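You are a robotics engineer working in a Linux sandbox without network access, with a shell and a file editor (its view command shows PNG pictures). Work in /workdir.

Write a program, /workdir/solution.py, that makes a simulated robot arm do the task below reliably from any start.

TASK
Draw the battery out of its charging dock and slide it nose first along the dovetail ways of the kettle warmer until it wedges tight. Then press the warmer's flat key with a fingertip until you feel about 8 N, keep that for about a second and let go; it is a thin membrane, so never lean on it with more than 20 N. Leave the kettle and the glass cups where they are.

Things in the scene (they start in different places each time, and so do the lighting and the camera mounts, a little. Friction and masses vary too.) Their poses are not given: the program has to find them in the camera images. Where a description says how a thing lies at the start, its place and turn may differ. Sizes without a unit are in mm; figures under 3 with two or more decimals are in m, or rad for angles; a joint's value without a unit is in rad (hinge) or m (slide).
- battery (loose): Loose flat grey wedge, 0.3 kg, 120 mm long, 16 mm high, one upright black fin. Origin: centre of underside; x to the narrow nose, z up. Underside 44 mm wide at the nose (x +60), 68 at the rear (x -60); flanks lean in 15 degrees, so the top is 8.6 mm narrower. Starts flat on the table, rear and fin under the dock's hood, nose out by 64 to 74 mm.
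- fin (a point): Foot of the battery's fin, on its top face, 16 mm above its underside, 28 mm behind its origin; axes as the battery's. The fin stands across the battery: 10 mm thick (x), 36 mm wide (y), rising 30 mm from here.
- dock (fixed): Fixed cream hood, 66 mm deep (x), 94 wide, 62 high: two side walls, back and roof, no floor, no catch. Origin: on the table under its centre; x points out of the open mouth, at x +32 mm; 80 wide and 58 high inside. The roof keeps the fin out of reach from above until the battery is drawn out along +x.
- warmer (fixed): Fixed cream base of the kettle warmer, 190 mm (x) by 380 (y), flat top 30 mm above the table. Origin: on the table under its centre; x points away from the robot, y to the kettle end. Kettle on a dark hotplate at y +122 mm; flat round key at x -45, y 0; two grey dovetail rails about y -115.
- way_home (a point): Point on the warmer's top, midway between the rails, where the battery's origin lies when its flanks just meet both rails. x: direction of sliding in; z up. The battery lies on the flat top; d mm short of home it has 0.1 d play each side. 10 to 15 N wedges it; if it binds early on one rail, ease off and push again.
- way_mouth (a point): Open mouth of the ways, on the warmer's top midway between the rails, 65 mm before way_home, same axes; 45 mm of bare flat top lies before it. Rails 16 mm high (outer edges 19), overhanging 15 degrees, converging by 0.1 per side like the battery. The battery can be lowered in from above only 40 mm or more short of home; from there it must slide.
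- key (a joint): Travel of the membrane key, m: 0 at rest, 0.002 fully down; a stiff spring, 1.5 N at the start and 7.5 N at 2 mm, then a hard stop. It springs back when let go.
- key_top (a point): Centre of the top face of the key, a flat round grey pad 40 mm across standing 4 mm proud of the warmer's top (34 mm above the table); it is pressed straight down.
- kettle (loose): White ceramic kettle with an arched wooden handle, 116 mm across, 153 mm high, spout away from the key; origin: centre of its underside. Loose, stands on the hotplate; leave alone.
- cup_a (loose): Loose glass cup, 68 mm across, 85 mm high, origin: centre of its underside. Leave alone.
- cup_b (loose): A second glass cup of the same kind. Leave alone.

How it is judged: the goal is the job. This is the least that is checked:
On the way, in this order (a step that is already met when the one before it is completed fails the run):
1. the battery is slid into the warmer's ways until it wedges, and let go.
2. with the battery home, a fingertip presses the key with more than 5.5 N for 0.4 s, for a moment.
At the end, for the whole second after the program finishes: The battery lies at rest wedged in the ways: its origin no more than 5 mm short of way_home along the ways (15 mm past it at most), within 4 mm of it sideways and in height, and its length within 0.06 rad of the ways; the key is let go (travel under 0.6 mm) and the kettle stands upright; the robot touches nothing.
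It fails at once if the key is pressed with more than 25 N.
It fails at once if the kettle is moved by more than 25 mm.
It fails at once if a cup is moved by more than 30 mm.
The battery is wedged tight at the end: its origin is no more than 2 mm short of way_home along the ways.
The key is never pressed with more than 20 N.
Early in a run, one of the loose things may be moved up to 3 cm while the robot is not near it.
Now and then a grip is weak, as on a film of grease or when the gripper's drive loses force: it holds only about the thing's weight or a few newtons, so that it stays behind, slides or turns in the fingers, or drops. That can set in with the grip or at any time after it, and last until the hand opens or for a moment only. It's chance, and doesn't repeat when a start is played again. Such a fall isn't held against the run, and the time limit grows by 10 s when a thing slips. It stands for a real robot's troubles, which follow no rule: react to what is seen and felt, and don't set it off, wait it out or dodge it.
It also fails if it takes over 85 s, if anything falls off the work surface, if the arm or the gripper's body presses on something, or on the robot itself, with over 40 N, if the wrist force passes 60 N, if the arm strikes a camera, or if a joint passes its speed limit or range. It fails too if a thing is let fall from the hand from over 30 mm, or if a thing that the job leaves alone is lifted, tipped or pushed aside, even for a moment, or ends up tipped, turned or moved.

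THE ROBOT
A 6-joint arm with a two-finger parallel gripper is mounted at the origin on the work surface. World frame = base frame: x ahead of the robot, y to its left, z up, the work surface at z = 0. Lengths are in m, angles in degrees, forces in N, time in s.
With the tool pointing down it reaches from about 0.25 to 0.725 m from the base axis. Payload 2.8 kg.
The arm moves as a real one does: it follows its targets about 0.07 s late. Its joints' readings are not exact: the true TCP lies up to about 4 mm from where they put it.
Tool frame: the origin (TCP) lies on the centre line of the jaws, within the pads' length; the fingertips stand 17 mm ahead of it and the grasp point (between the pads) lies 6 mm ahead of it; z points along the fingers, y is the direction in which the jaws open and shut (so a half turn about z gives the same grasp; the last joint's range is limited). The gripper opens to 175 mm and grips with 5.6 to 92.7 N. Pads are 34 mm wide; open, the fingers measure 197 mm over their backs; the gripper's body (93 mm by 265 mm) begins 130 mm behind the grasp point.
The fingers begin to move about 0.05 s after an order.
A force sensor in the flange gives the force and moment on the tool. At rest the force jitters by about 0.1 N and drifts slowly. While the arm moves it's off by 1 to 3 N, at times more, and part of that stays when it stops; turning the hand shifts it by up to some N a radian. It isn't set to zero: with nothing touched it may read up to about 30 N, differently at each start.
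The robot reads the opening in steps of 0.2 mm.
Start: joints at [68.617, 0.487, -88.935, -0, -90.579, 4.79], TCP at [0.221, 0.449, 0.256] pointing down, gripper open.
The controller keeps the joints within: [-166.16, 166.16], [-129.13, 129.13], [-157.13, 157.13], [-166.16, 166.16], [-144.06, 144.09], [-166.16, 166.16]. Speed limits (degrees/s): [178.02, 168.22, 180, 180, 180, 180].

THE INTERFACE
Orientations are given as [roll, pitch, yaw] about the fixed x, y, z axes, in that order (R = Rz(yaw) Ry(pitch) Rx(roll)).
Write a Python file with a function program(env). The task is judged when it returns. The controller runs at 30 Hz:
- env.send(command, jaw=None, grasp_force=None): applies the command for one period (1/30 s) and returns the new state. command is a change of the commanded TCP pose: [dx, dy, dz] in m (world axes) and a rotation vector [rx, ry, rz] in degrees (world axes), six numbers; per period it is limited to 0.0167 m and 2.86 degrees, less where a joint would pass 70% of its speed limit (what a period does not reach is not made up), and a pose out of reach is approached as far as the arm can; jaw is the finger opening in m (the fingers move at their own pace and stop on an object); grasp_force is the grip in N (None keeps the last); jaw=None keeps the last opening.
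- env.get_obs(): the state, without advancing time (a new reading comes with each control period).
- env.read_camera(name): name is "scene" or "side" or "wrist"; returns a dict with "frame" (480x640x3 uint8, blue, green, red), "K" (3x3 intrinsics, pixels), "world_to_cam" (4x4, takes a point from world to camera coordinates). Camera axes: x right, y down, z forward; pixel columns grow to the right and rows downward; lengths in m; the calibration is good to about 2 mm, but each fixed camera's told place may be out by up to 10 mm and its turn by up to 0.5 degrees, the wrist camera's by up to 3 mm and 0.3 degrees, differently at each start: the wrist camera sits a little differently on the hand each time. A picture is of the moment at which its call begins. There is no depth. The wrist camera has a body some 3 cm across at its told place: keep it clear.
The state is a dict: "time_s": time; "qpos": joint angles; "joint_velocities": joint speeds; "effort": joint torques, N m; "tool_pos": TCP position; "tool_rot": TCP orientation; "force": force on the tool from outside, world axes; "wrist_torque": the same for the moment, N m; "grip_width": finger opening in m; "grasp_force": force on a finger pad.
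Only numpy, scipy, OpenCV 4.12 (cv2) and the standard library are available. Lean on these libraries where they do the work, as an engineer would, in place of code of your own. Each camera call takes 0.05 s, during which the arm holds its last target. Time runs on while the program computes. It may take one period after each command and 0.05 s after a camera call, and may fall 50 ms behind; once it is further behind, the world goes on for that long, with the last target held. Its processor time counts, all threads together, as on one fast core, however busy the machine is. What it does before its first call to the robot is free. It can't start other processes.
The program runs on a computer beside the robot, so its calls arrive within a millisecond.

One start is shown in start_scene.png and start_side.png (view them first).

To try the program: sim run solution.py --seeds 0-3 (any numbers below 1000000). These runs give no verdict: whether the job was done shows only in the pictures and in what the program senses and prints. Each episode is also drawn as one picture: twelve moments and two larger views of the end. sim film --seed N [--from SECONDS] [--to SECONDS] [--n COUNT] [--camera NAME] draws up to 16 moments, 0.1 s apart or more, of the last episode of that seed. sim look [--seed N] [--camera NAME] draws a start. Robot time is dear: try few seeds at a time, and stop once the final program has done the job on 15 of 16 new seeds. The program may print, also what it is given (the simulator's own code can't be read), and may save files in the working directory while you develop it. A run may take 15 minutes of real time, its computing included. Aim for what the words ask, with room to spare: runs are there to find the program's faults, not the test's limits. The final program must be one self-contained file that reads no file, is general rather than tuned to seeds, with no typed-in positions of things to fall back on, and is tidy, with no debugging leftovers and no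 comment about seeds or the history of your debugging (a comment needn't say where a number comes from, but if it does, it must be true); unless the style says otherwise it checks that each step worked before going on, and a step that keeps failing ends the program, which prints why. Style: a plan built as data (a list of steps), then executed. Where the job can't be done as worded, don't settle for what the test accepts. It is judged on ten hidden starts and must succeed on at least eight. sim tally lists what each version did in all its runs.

```bash
cd /workdir; ls -la; sim --help; nproc; python3 -V
```

View /workdir/start_scene.png

View /workdir/start_side.png

```text
total 844
drwxr-xr-x  3 agent agent   4096 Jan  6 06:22 .
drwxr-xr-x 23 root  root    4096 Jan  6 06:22 ..
drwxr-xr-x  2 agent agent   4096 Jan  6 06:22 pics
-rw-r--r--  1 agent agent 416289 Jan  1  1970 start_scene.png
-rw-r--r--  1 agent agent 430188 Jan  1  1970 start_side.png
usage: sim [-h] {run,look,film,tally} ...

positional arguments:
  {run,look,film,tally}

options:
  -h, --help            show this help message and exit
4
Python 3.13.15
```

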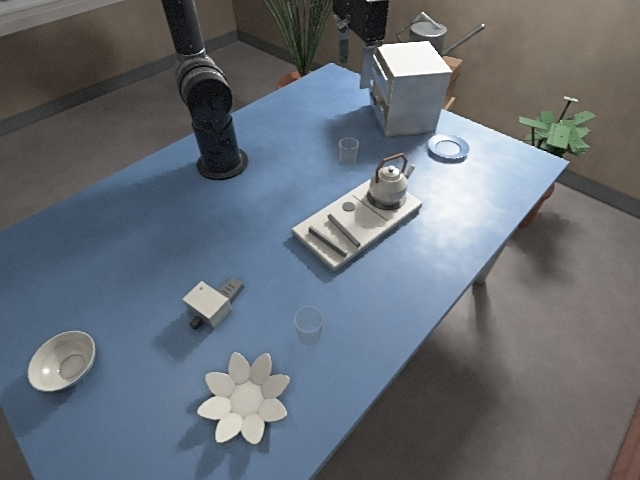

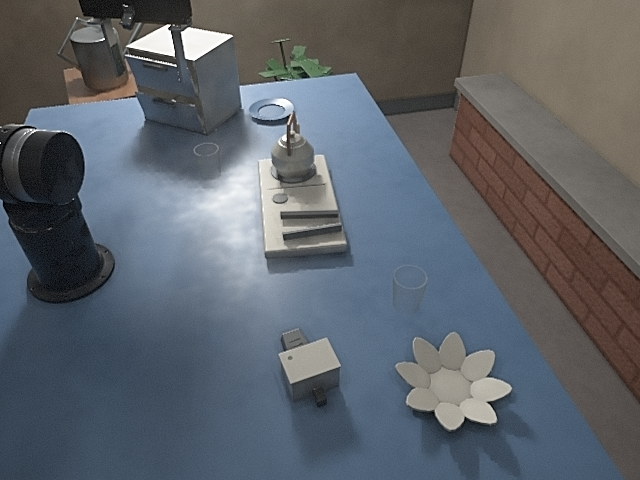

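```bash
cd /workdir; for c in run look film tally; do sim $c -h; done; for s in 1 2 3 4 5 6; do sim look --seed $s; done; ls pics
```

```text
usage: sim run [-h] [--seeds SEEDS] [--film] program

positional arguments:
  program

options:
  -h, --help     show this help message and exit
  --seeds SEEDS
  --film
usage: sim look [-h] [--seed SEED] [--camera CAMERA]

options:
  -h, --help       show this help message and exit
  --seed SEED
  --camera CAMERA
usage: sim film [-h] [--seed SEED] [--from START] [--to STOP] [--n N]
                [--camera CAMERA]

options:
  -h, --help       show this help message and exit
  --seed SEED
  --from START
  --to STOP
  --n N
  --camera CAMERA
usage: sim tally [-h] [program]

positional arguments:
  program

options:
  -h, --help  show this help message and exit
picture: /workdir/pics/look_1.png
picture: /workdir/pics/look_2.png
picture: /workdir/pics/look_3.png
picture: /workdir/pics/look_4.png
picture: /workdir/pics/look_5.png
picture: /workdir/pics/look_6.png
look_1.png
look_2.png
look_3.png
look_4.png
look_5.png
look_6.png
```

```bash
cd /workdir; python3 -c "
import cv2,numpy as np
im=[cv2.imread(f'pics/look_{i}.png') for i in range(1,7)]
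print(im[0].shape)
cv2.imwrite('m.png',np.vstack([np.hstack(im[:3]),np.hstack(im[3:])]))"
```

View /workdir/m.png

```text
(480, 640, 3)
```

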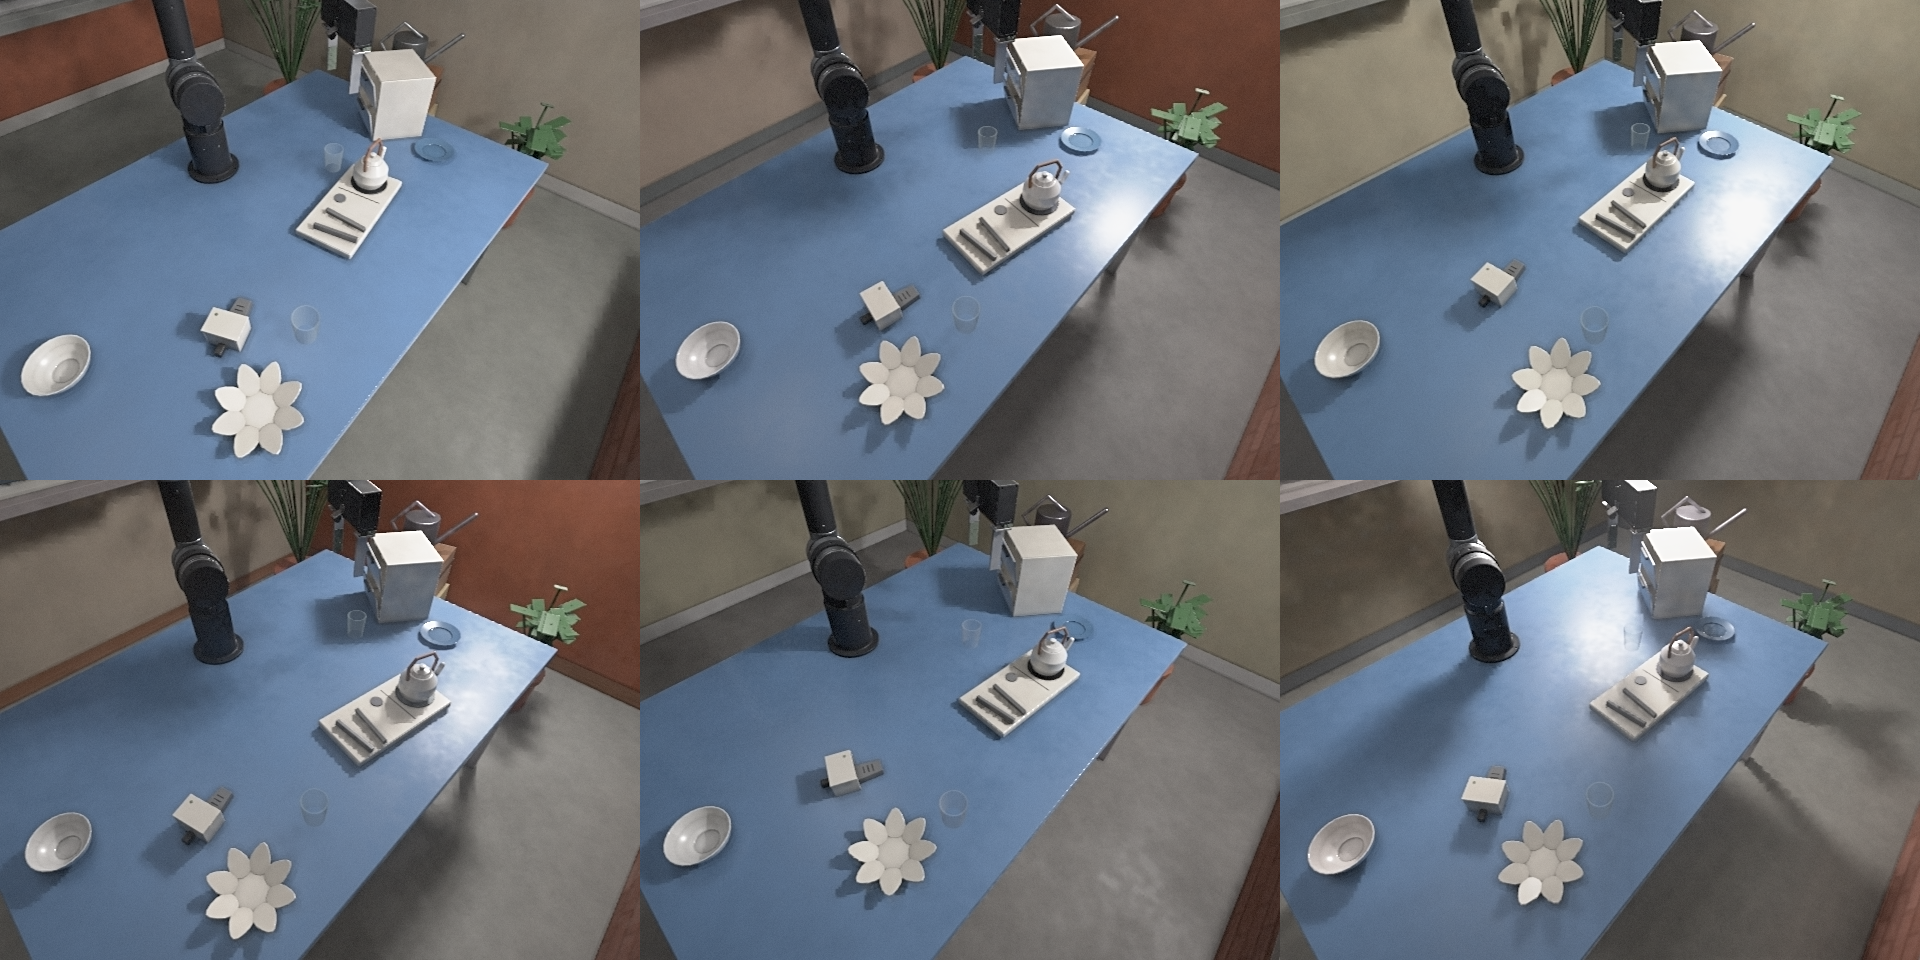

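```bash
cd /workdir; mkdir -p data; cat > ex0.py <<'E'
import numpy as np, pickle, cv2
np.set_printoptions(precision=4,suppress=True)
def program(env):
    o=env.get_obs(); print(o)
    d={}
    for n in ("scene","side","wrist"):
        c=env.read_camera(n); d[n]=c
        print(n,c["K"],np.linalg.inv(c["world_to_cam"]),c.keys())
        cv2.imwrite(f"data/e0_{n}.png",c["frame"])
    pickle.dump(d,open("data/e0.pkl","wb"))
E
sim run ex0.py --seeds 0
```

```text
seed 0: ran (1.45 s)
  peaks (forces smoothed over 0.04 s; joint_speed as a share of its limit): {'wrist_N': 0.03, 'joint_speed': 0.0}
  printed:
    {'time_s': 0.0, 'qpos': array([ 68.617 ,   0.5112, -88.9417,   0.0066, -90.5787,   4.7888]), 'joint_velocities': array([ 0.0187, -0.0142, -0.0241,  0.0018, -0.0008, -0.0089]), 'effort': array([  0.0245, -25.8544,  31.4078,  -1.2384,  -0.0259,   0.0122]), 'tool_pos': array([0.2205, 0.4487, 0.2552]), 'tool_rot': array([-179.9961,    0.032 ,   63.8283]), 'force': array([  9.1608,  17.6494, -29.5655]), 'wrist_torque': array([ 0.4132, -0.5232, -0.1832]), 'grasp_force': 0.0, 'grip_width': 0.174899}
    scene [[370.7871   0.     313.0488]
     [  0.     370.7871 237.6327]
     [  0.       0.       1.    ]] [[ 0.7311  0.53   -0.4296  0.9896]
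     [ 0.6823 -0.5662  0.4626 -0.5497]
     [ 0.0019 -0.6313 -0.7755  0.8919]
     [ 0.      0.      0.      1.    ]] dict_keys(['frame', 'K', 'world_to_cam'])
    side [[510.3281   0.     313.2315]
     [  0.     510.3281 233.1872]
     [  0.       0.       1.    ]] [[ 0.9781 -0.135   0.1582  0.3576]
     [-0.208  -0.6465  0.734  -0.8969]
     [ 0.0032 -0.7508 -0.6605  0.8021]
     [ 0.      0.      0.      1.    ]] dict_keys(['frame', 'K', 'world_to_cam'])
    wrist [[337.3761   0.     316.8026]
     [  0.     337.3761 242.0715]
     [  0.       0.       1.    ]] [[ 0.8972 -0.4336 -0.0841  0.2401]
     [-0.4417 -0.8803 -0.1729  0.5157]
     [ 0.0009  0.1923 -0.9813  0.4816]
     [ 0.      0.      0.      1.    ]] dict_keys(['frame', 'K', 'world_to_cam'])
1 run
```

View /workdir/data/e0_wrist.png

```bash
cd /workdir; ls pics; cat > rect.py <<'E'
import numpy as np, cv2, pickle
def rect(c,z,x0,x1,y0,y1,res):
    xs=np.arange(x0,x1,res); ys=np.arange(y1,y0,-res)
    X,Y=np.meshgrid(xs,ys); P=np.stack([X,Y,np.full_like(X,z),np.ones_like(X)],-1)
    p=P@(c["K"]@c["world_to_cam"][:3]).T
    return cv2.remap(c["frame"],(p[...,0]/p[...,2]).astype('f4'),(p[...,1]/p[...,2]).astype('f4'),cv2.INTER_CUBIC)
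if __name__=="__main__":
    d=pickle.load(open("data/e0.pkl","rb"))
    cv2.imwrite("m.png",np.hstack([rect(d[n],0.03,0,0.9,-0.6,0.6,0.001) for n in("scene","side")]))
E
python3 rect.py
```

View /workdir/m.png

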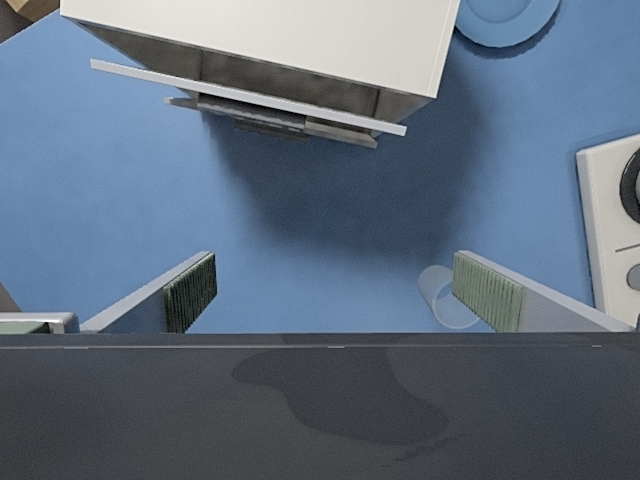

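```text
look_1.png
look_2.png
look_3.png
look_4.png
look_5.png
look_6.png
```

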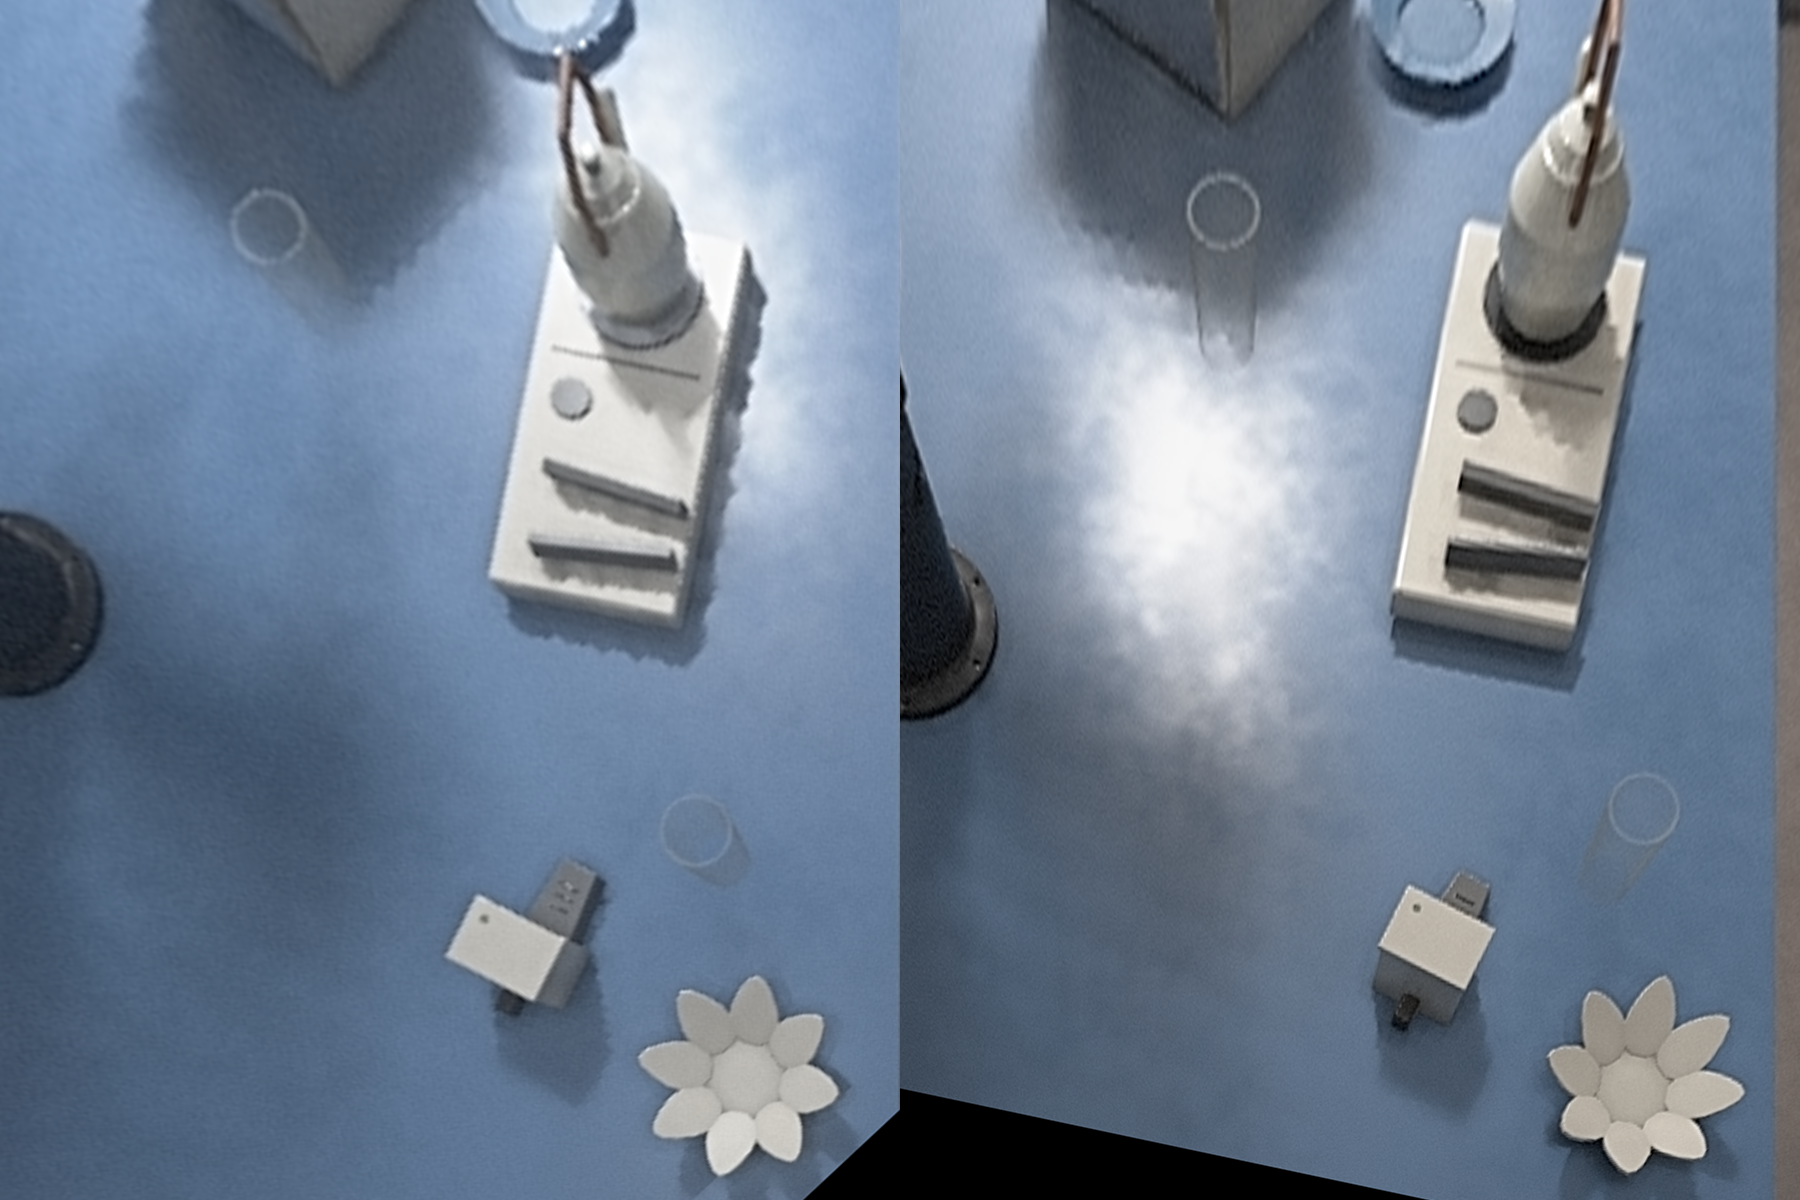

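```bash
cd /workdir; cat > ex1.py <<'E'
import numpy as np, pickle, cv2
from scipy.spatial.transform import Rotation as Ro
np.set_printoptions(precision=4,suppress=True)
def program(env):
    o=env.get_obs(); d={}
    st=dict(p=o["tool_pos"].copy(),R=Ro.from_euler("xyz",o["tool_rot"],degrees=True))
    def go(p,yaw,jaw=None):
        R=Ro.from_euler("xyz",[180,0,yaw],degrees=True); dp=np.array(p)-st["p"]; rv=(R*st["R"].inv()).as_rotvec(degrees=True)
        n=int(max(np.linalg.norm(dp)/0.011,np.linalg.norm(rv)/2.6,6)*1.57)+1
        s=np.diff(0.5-0.5*np.cos(np.linspace(0,np.pi,n+1)))
        for k in s: o=env.send(np.r_[dp*k,rv*k],jaw=jaw)
        st["p"]=np.array(p);st["R"]=R
        for i in range(9):
            o=env.send(np.zeros(6))
            if i%2==0: print("  ",(o["tool_pos"]-p)*1e3,o["force"])
        print(o["time_s"],o["tool_rot"],o["qpos"],o["grip_width"])
    def snap(n):
        c=env.read_camera("wrist"); c["obs"]=env.get_obs(); d[n]=c
    for n in("scene","side"): d[n]=env.read_camera(n)
    go([0.5,0.1,0.26],0); snap("w0")
    go([0.57,0.16,0.22],-100); snap("w1")
    go([0.59,0.09,0.10],-100,0.06); snap("w2")
    go([0.59,0.09,0.08],-100,0.01); snap("w3")
    go([0.59,0.09,0.16],-100,0.1)
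    go([0.55,-0.29,0.16],-118); snap("d0")
    go([0.55,-0.29,0.09],-118); snap("d1")
    go([0.53,-0.3,0.09],-28); snap("d2")
    pickle.dump(d,open("data/e1.pkl","wb"))
E
sim run ex1.py --seeds 0; python3 -c "
import pickle,cv2,numpy as np
d=pickle.load(open('data/e1.pkl','rb'))
im=[d[k]['frame'] for k in 'w0 w1 w2 w3 d0 d1 d2 scene side'.split()]
cv2.imwrite('m.png',np.vstack([np.hstack(im[i:i+3]) for i in (0,3,6)]))
from scipy.spatial.transform import Rotation as Ro
np.set_printoptions(precision=5,suppress=True)
for k in 'w0 w1 w2 d2'.split():
  o=d[k]['obs'];T=np.eye(4);T[:3,:3]=Ro.from_euler('xyz',o['tool_rot'],degrees=True).as_matrix();T[:3,3]=o['tool_pos']
  print(np.linalg.inv(d[k]['world_to_cam']@T)[:3])
"
```

View /workdir/m.png

```text
seed 0: ran (13.75 s)
  peaks (forces smoothed over 0.04 s; joint_speed as a share of its limit): {'wrist_N': 4.76, 'joint_speed': 0.44}
  printed:
       [0.0345 0.0856 0.2422] [ 14.073   12.6698 -29.2365]
       [ 0.2309 -0.0286  0.1989] [ 14.0751  13.8827 -29.783 ]
       [ 0.0157 -0.085   0.1975] [ 13.5703  13.6338 -29.8433]
       [-0.052  -0.1053  0.1931] [ 13.8114  13.5142 -29.7732]
       [-0.0489 -0.1058  0.263 ] [ 13.0186  13.238  -29.5585]
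    2.5333 [-179.9813   -0.0428   -0.0286] [ 15.9929   2.058  -86.7891   0.0062 -91.1066  16.0216] 0.174899
       [-1.1297 -1.2001  0.0626] [  8.6376   4.8894 -29.9284]
       [-0.7893 -0.8178  0.0719] [  8.1231   4.7755 -29.3148]
       [-0.6025 -0.536   0.0708] [  7.9727   4.5997 -29.9557]
       [-0.4566 -0.3081  0.0646] [  8.2586   4.2327 -29.9484]
       [-0.3477 -0.1293  0.0687] [  8.4654   4.9534 -29.5431]
    4.9167 [ 179.9137   -0.0425 -100.0299] [ 19.72    15.8291 -76.1532   0.0059 -88.1138 119.7497] 0.174899
       [-0.7087  0.9943  0.599 ] [  8.5082   3.253  -31.5246]
       [-0.2555  0.2673 -0.3027] [  8.9913   4.1969 -29.0949]
       [-0.1091  0.3128 -0.3005] [  8.7181   5.0832 -29.1928]
       [-0.1166  0.3171 -0.3229] [  8.535    4.8743 -29.2908]
       [-0.1183  0.3107 -0.3327] [  8.5065   4.6232 -29.3579]
    5.9667 [179.9423  -0.0663 -99.9704] [ 12.7426  19.6233 -85.6522  -0.0403 -74.8034 112.7237] 0.059984
       [-0.2641  0.2834  1.312 ] [  8.3116   4.4558 -31.1019]
       [-0.6986  0.1864 -0.3935] [  8.1418   4.8958 -30.2461]
       [-0.5752  0.2075 -0.4307] [  8.3487   4.6462 -29.3631]
       [-0.5592  0.2161 -0.4178] [  8.5124   4.8067 -29.2465]
       [-0.5585  0.1555 -0.4183] [  8.3456   4.7351 -29.6415]
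    6.65 [179.9291  -0.0714 -99.9646] [ 12.7371  20.4914 -86.9858  -0.0403 -72.6158 112.7138] 0.009943
       [ 2.5205  0.456  -1.4977] [  8.0934   5.3167 -24.0656]
       [2.189  0.3943 1.0298] [  8.6444   5.1471 -29.0781]
       [1.5117 0.2397 0.9692] [  7.9796   5.2051 -30.912 ]
       [1.2431 0.1767 0.9495] [  8.7425   4.8777 -30.2814]
       [0.9598 0.1113 0.8473] [  8.7628   4.7439 -29.433 ]
    7.4 [-179.8761    0.0085 -100.0053] [ 12.7018  17.5046 -81.0233  -0.0405 -81.3545 112.7131] 0.09991900000000001
       [-0.3851 -0.0707  0.1089] [  6.8324   4.1673 -29.2433]
       [-0.3279 -0.2766  0.1015] [  6.5428   5.1834 -29.4332]
       [-0.4034 -0.2421  0.1043] [  6.7059   5.1113 -29.3527]
       [-0.4163 -0.2398  0.1095] [  6.4969   4.9214 -29.2742]
       [-0.4126 -0.2351  0.1232] [  6.7132   4.9922 -29.89  ]
    9.5333 [ 179.9753   -0.0414 -118.0321] [-23.9609  21.6029 -76.0267  -0.0399 -82.398   94.0765] 0.09991900000000001
       [-2.0045  0.482   2.9287] [  5.4177   5.7407 -35.3482]
       [-2.3989  0.6447 -1.4441] [  5.0134   5.4847 -32.5876]
       [-1.6115  0.3086 -1.398 ] [  6.3545   5.6501 -30.4656]
       [-1.3274  0.1716 -1.3231] [  6.5658   5.5026 -29.4753]
       [-1.0759  0.0663 -1.0789] [  6.0453   5.0908 -29.6123]
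    10.2167 [ 179.789    -0.054  -118.0265] [-23.9607  24.0497 -81.3041  -0.0403 -74.8605  94.0764] 0.09991900000000001
       [2.4223 0.9924 1.7982] [ 14.463    9.9386 -29.9959]
       [1.7876 0.7729 1.3942] [ 14.6175   9.8624 -29.3911]
       [1.2238 0.5278 1.036 ] [ 13.8615   9.9036 -29.8463]
       [0.8039 0.2892 0.7976] [ 14.4111  10.6092 -29.1879]
       [0.5186 0.0971 0.6385] [ 13.7036  10.3769 -29.5544]
    12.4 [179.9632  -0.0681 -27.9431] [-25.5249  21.8658 -83.9089  -0.0412 -74.1588   2.4294] 0.09991900000000001
seed 0 drawn, picture: /workdir/pics/film_2_0.png
1 run
[[-0.00068 -0.98141 -0.19193  0.06859]
 [ 1.      -0.00087  0.0009  -0.01195]
 [-0.00105 -0.19193  0.98141 -0.22628]]
[[-0.00084 -0.98141 -0.19193  0.06866]
 [ 1.      -0.00108  0.00114 -0.01193]
 [-0.00133 -0.19193  0.98141 -0.22638]]
[[-0.00071 -0.98144 -0.19179  0.06861]
 [ 1.      -0.00089  0.00084 -0.01196]
 [-0.00099 -0.19179  0.98143 -0.22641]]
[[-0.00044 -0.98147 -0.19164  0.06866]
 [ 1.      -0.00062  0.00089 -0.01214]
 [-0.00099 -0.19164  0.98147 -0.22649]]
```

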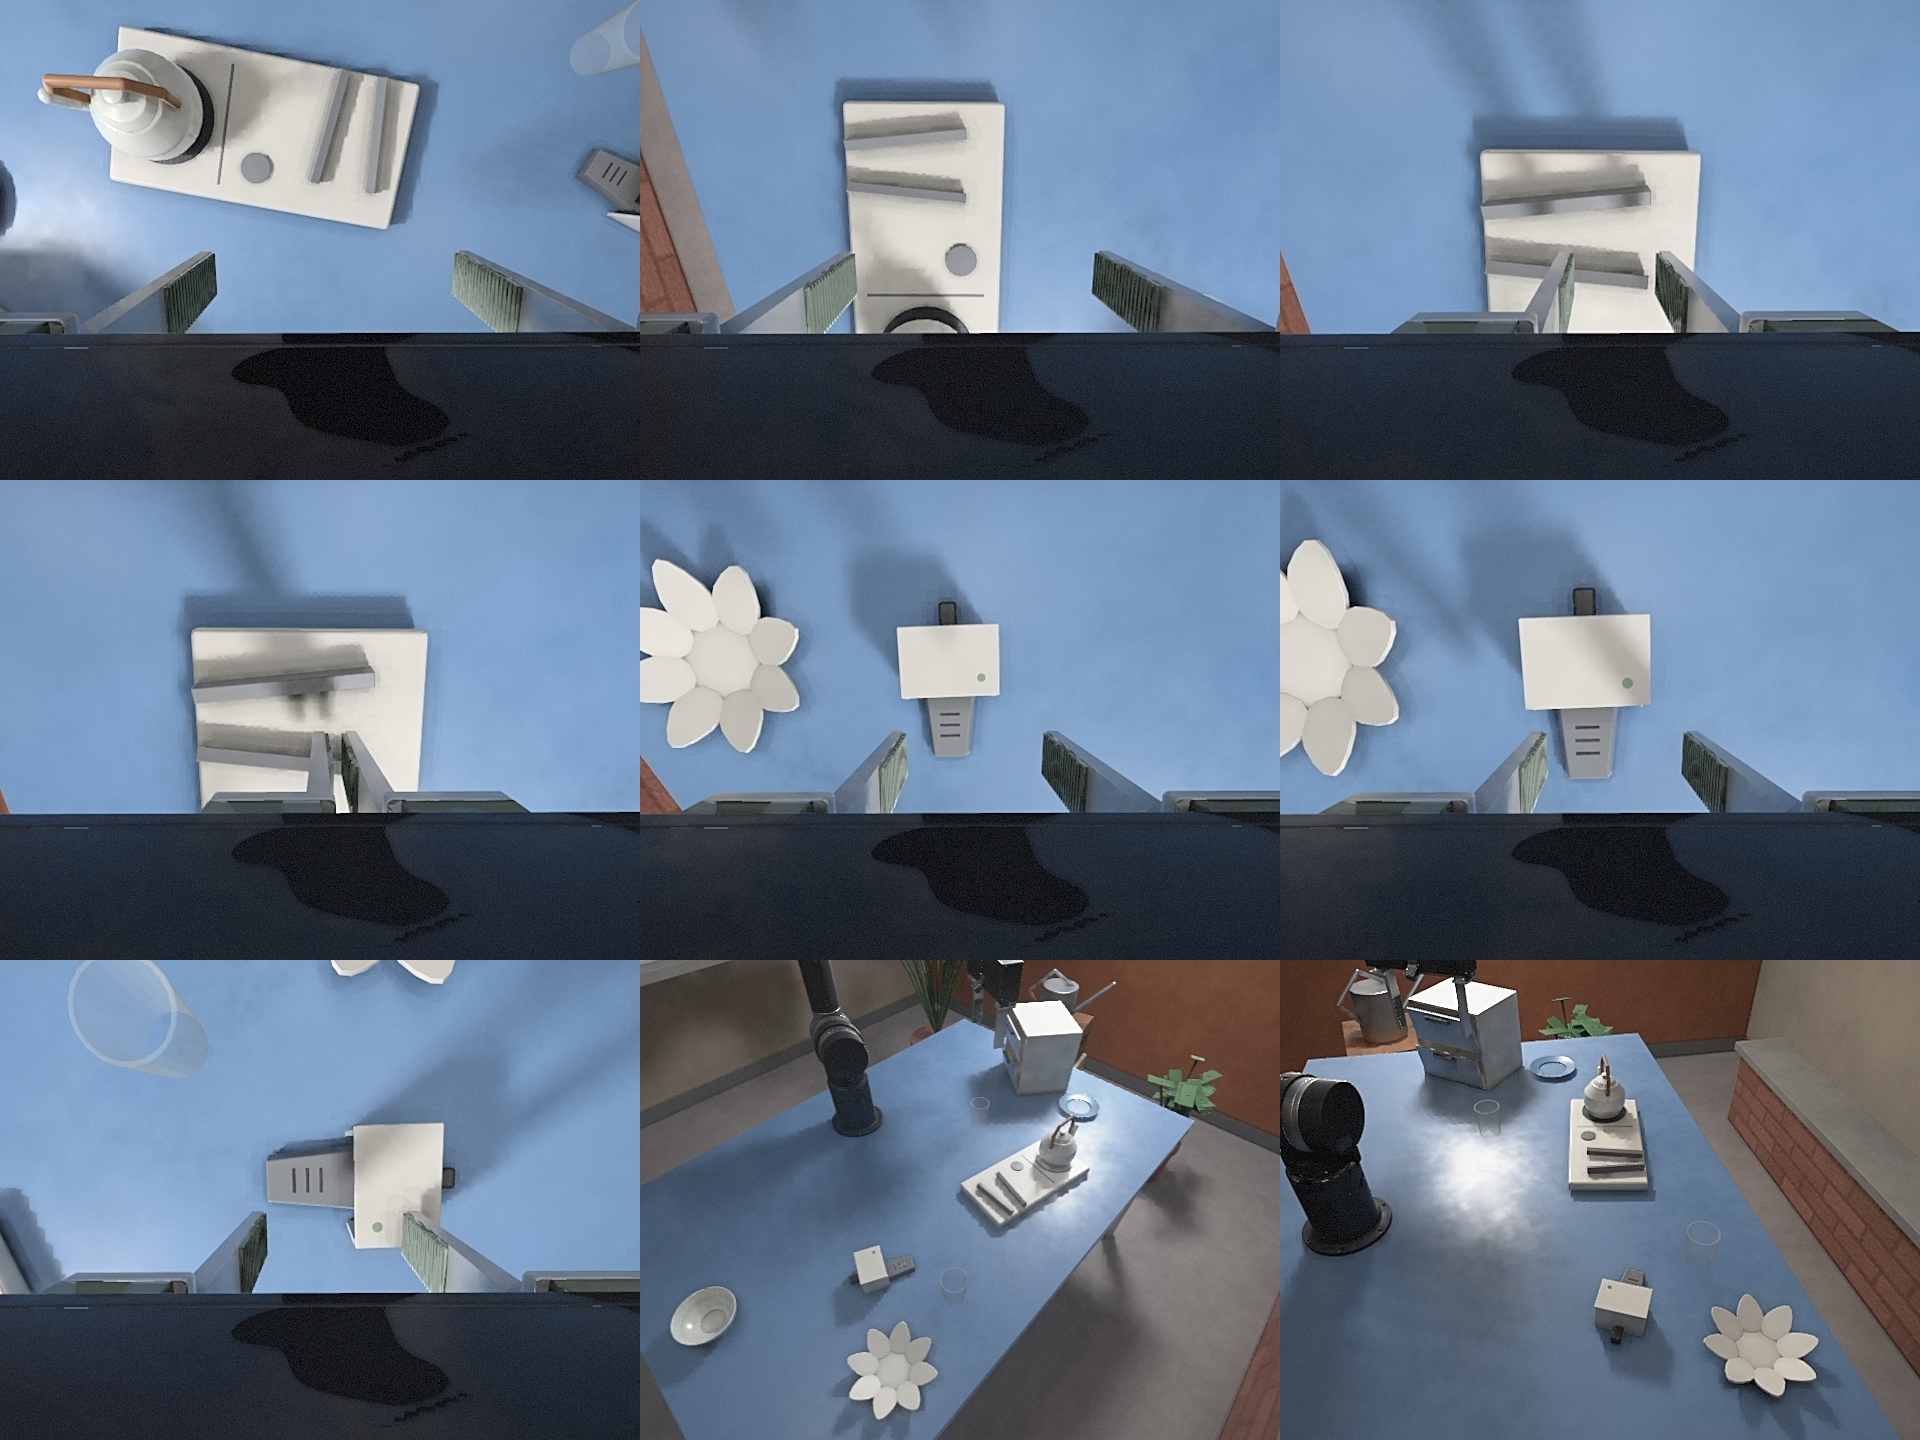

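```bash
cd /workdir; cat > r2.py <<'E'
import numpy as np, cv2, pickle
def rect(c,z,cx,cy,yaw,hx,hy,res,grid=True):
    xs=np.arange(-hx,hx,res); ys=np.arange(hy,-hy,-res)
    U,V=np.meshgrid(xs,ys); a=np.radians(yaw)
    X=cx+U*np.cos(a)-V*np.sin(a);Y=cy+U*np.sin(a)+V*np.cos(a)
    P=np.stack([X,Y,np.full_like(X,z),np.ones_like(X)],-1)
    p=P@(c["K"]@c["world_to_cam"][:3]).T
    return cv2.remap(c["frame"],(p[...,0]/p[...,2]).astype('f4'),(p[...,1]/p[...,2]).astype('f4'),cv2.INTER_CUBIC)
if __name__=="__main__":
    d=pickle.load(open("data/e1.pkl","rb"))
    a=np.hstack([rect(d[n],z,0.615,0.17,-10,.125,.225,.0005) for n,z in(("w0",.03),("w1",.03),("w3",.03),("w3",.049))])
    b=np.hstack([rect(d[n],z,0.55,-0.33,62,.125,.1,.0005) for n,z in(("d1",.016),("d2",.016),("d1",.062),("d2",.062))])
    cv2.imwrite("m.png",np.vstack([a,b]))
E
python3 r2.py
```

View /workdir/m.png

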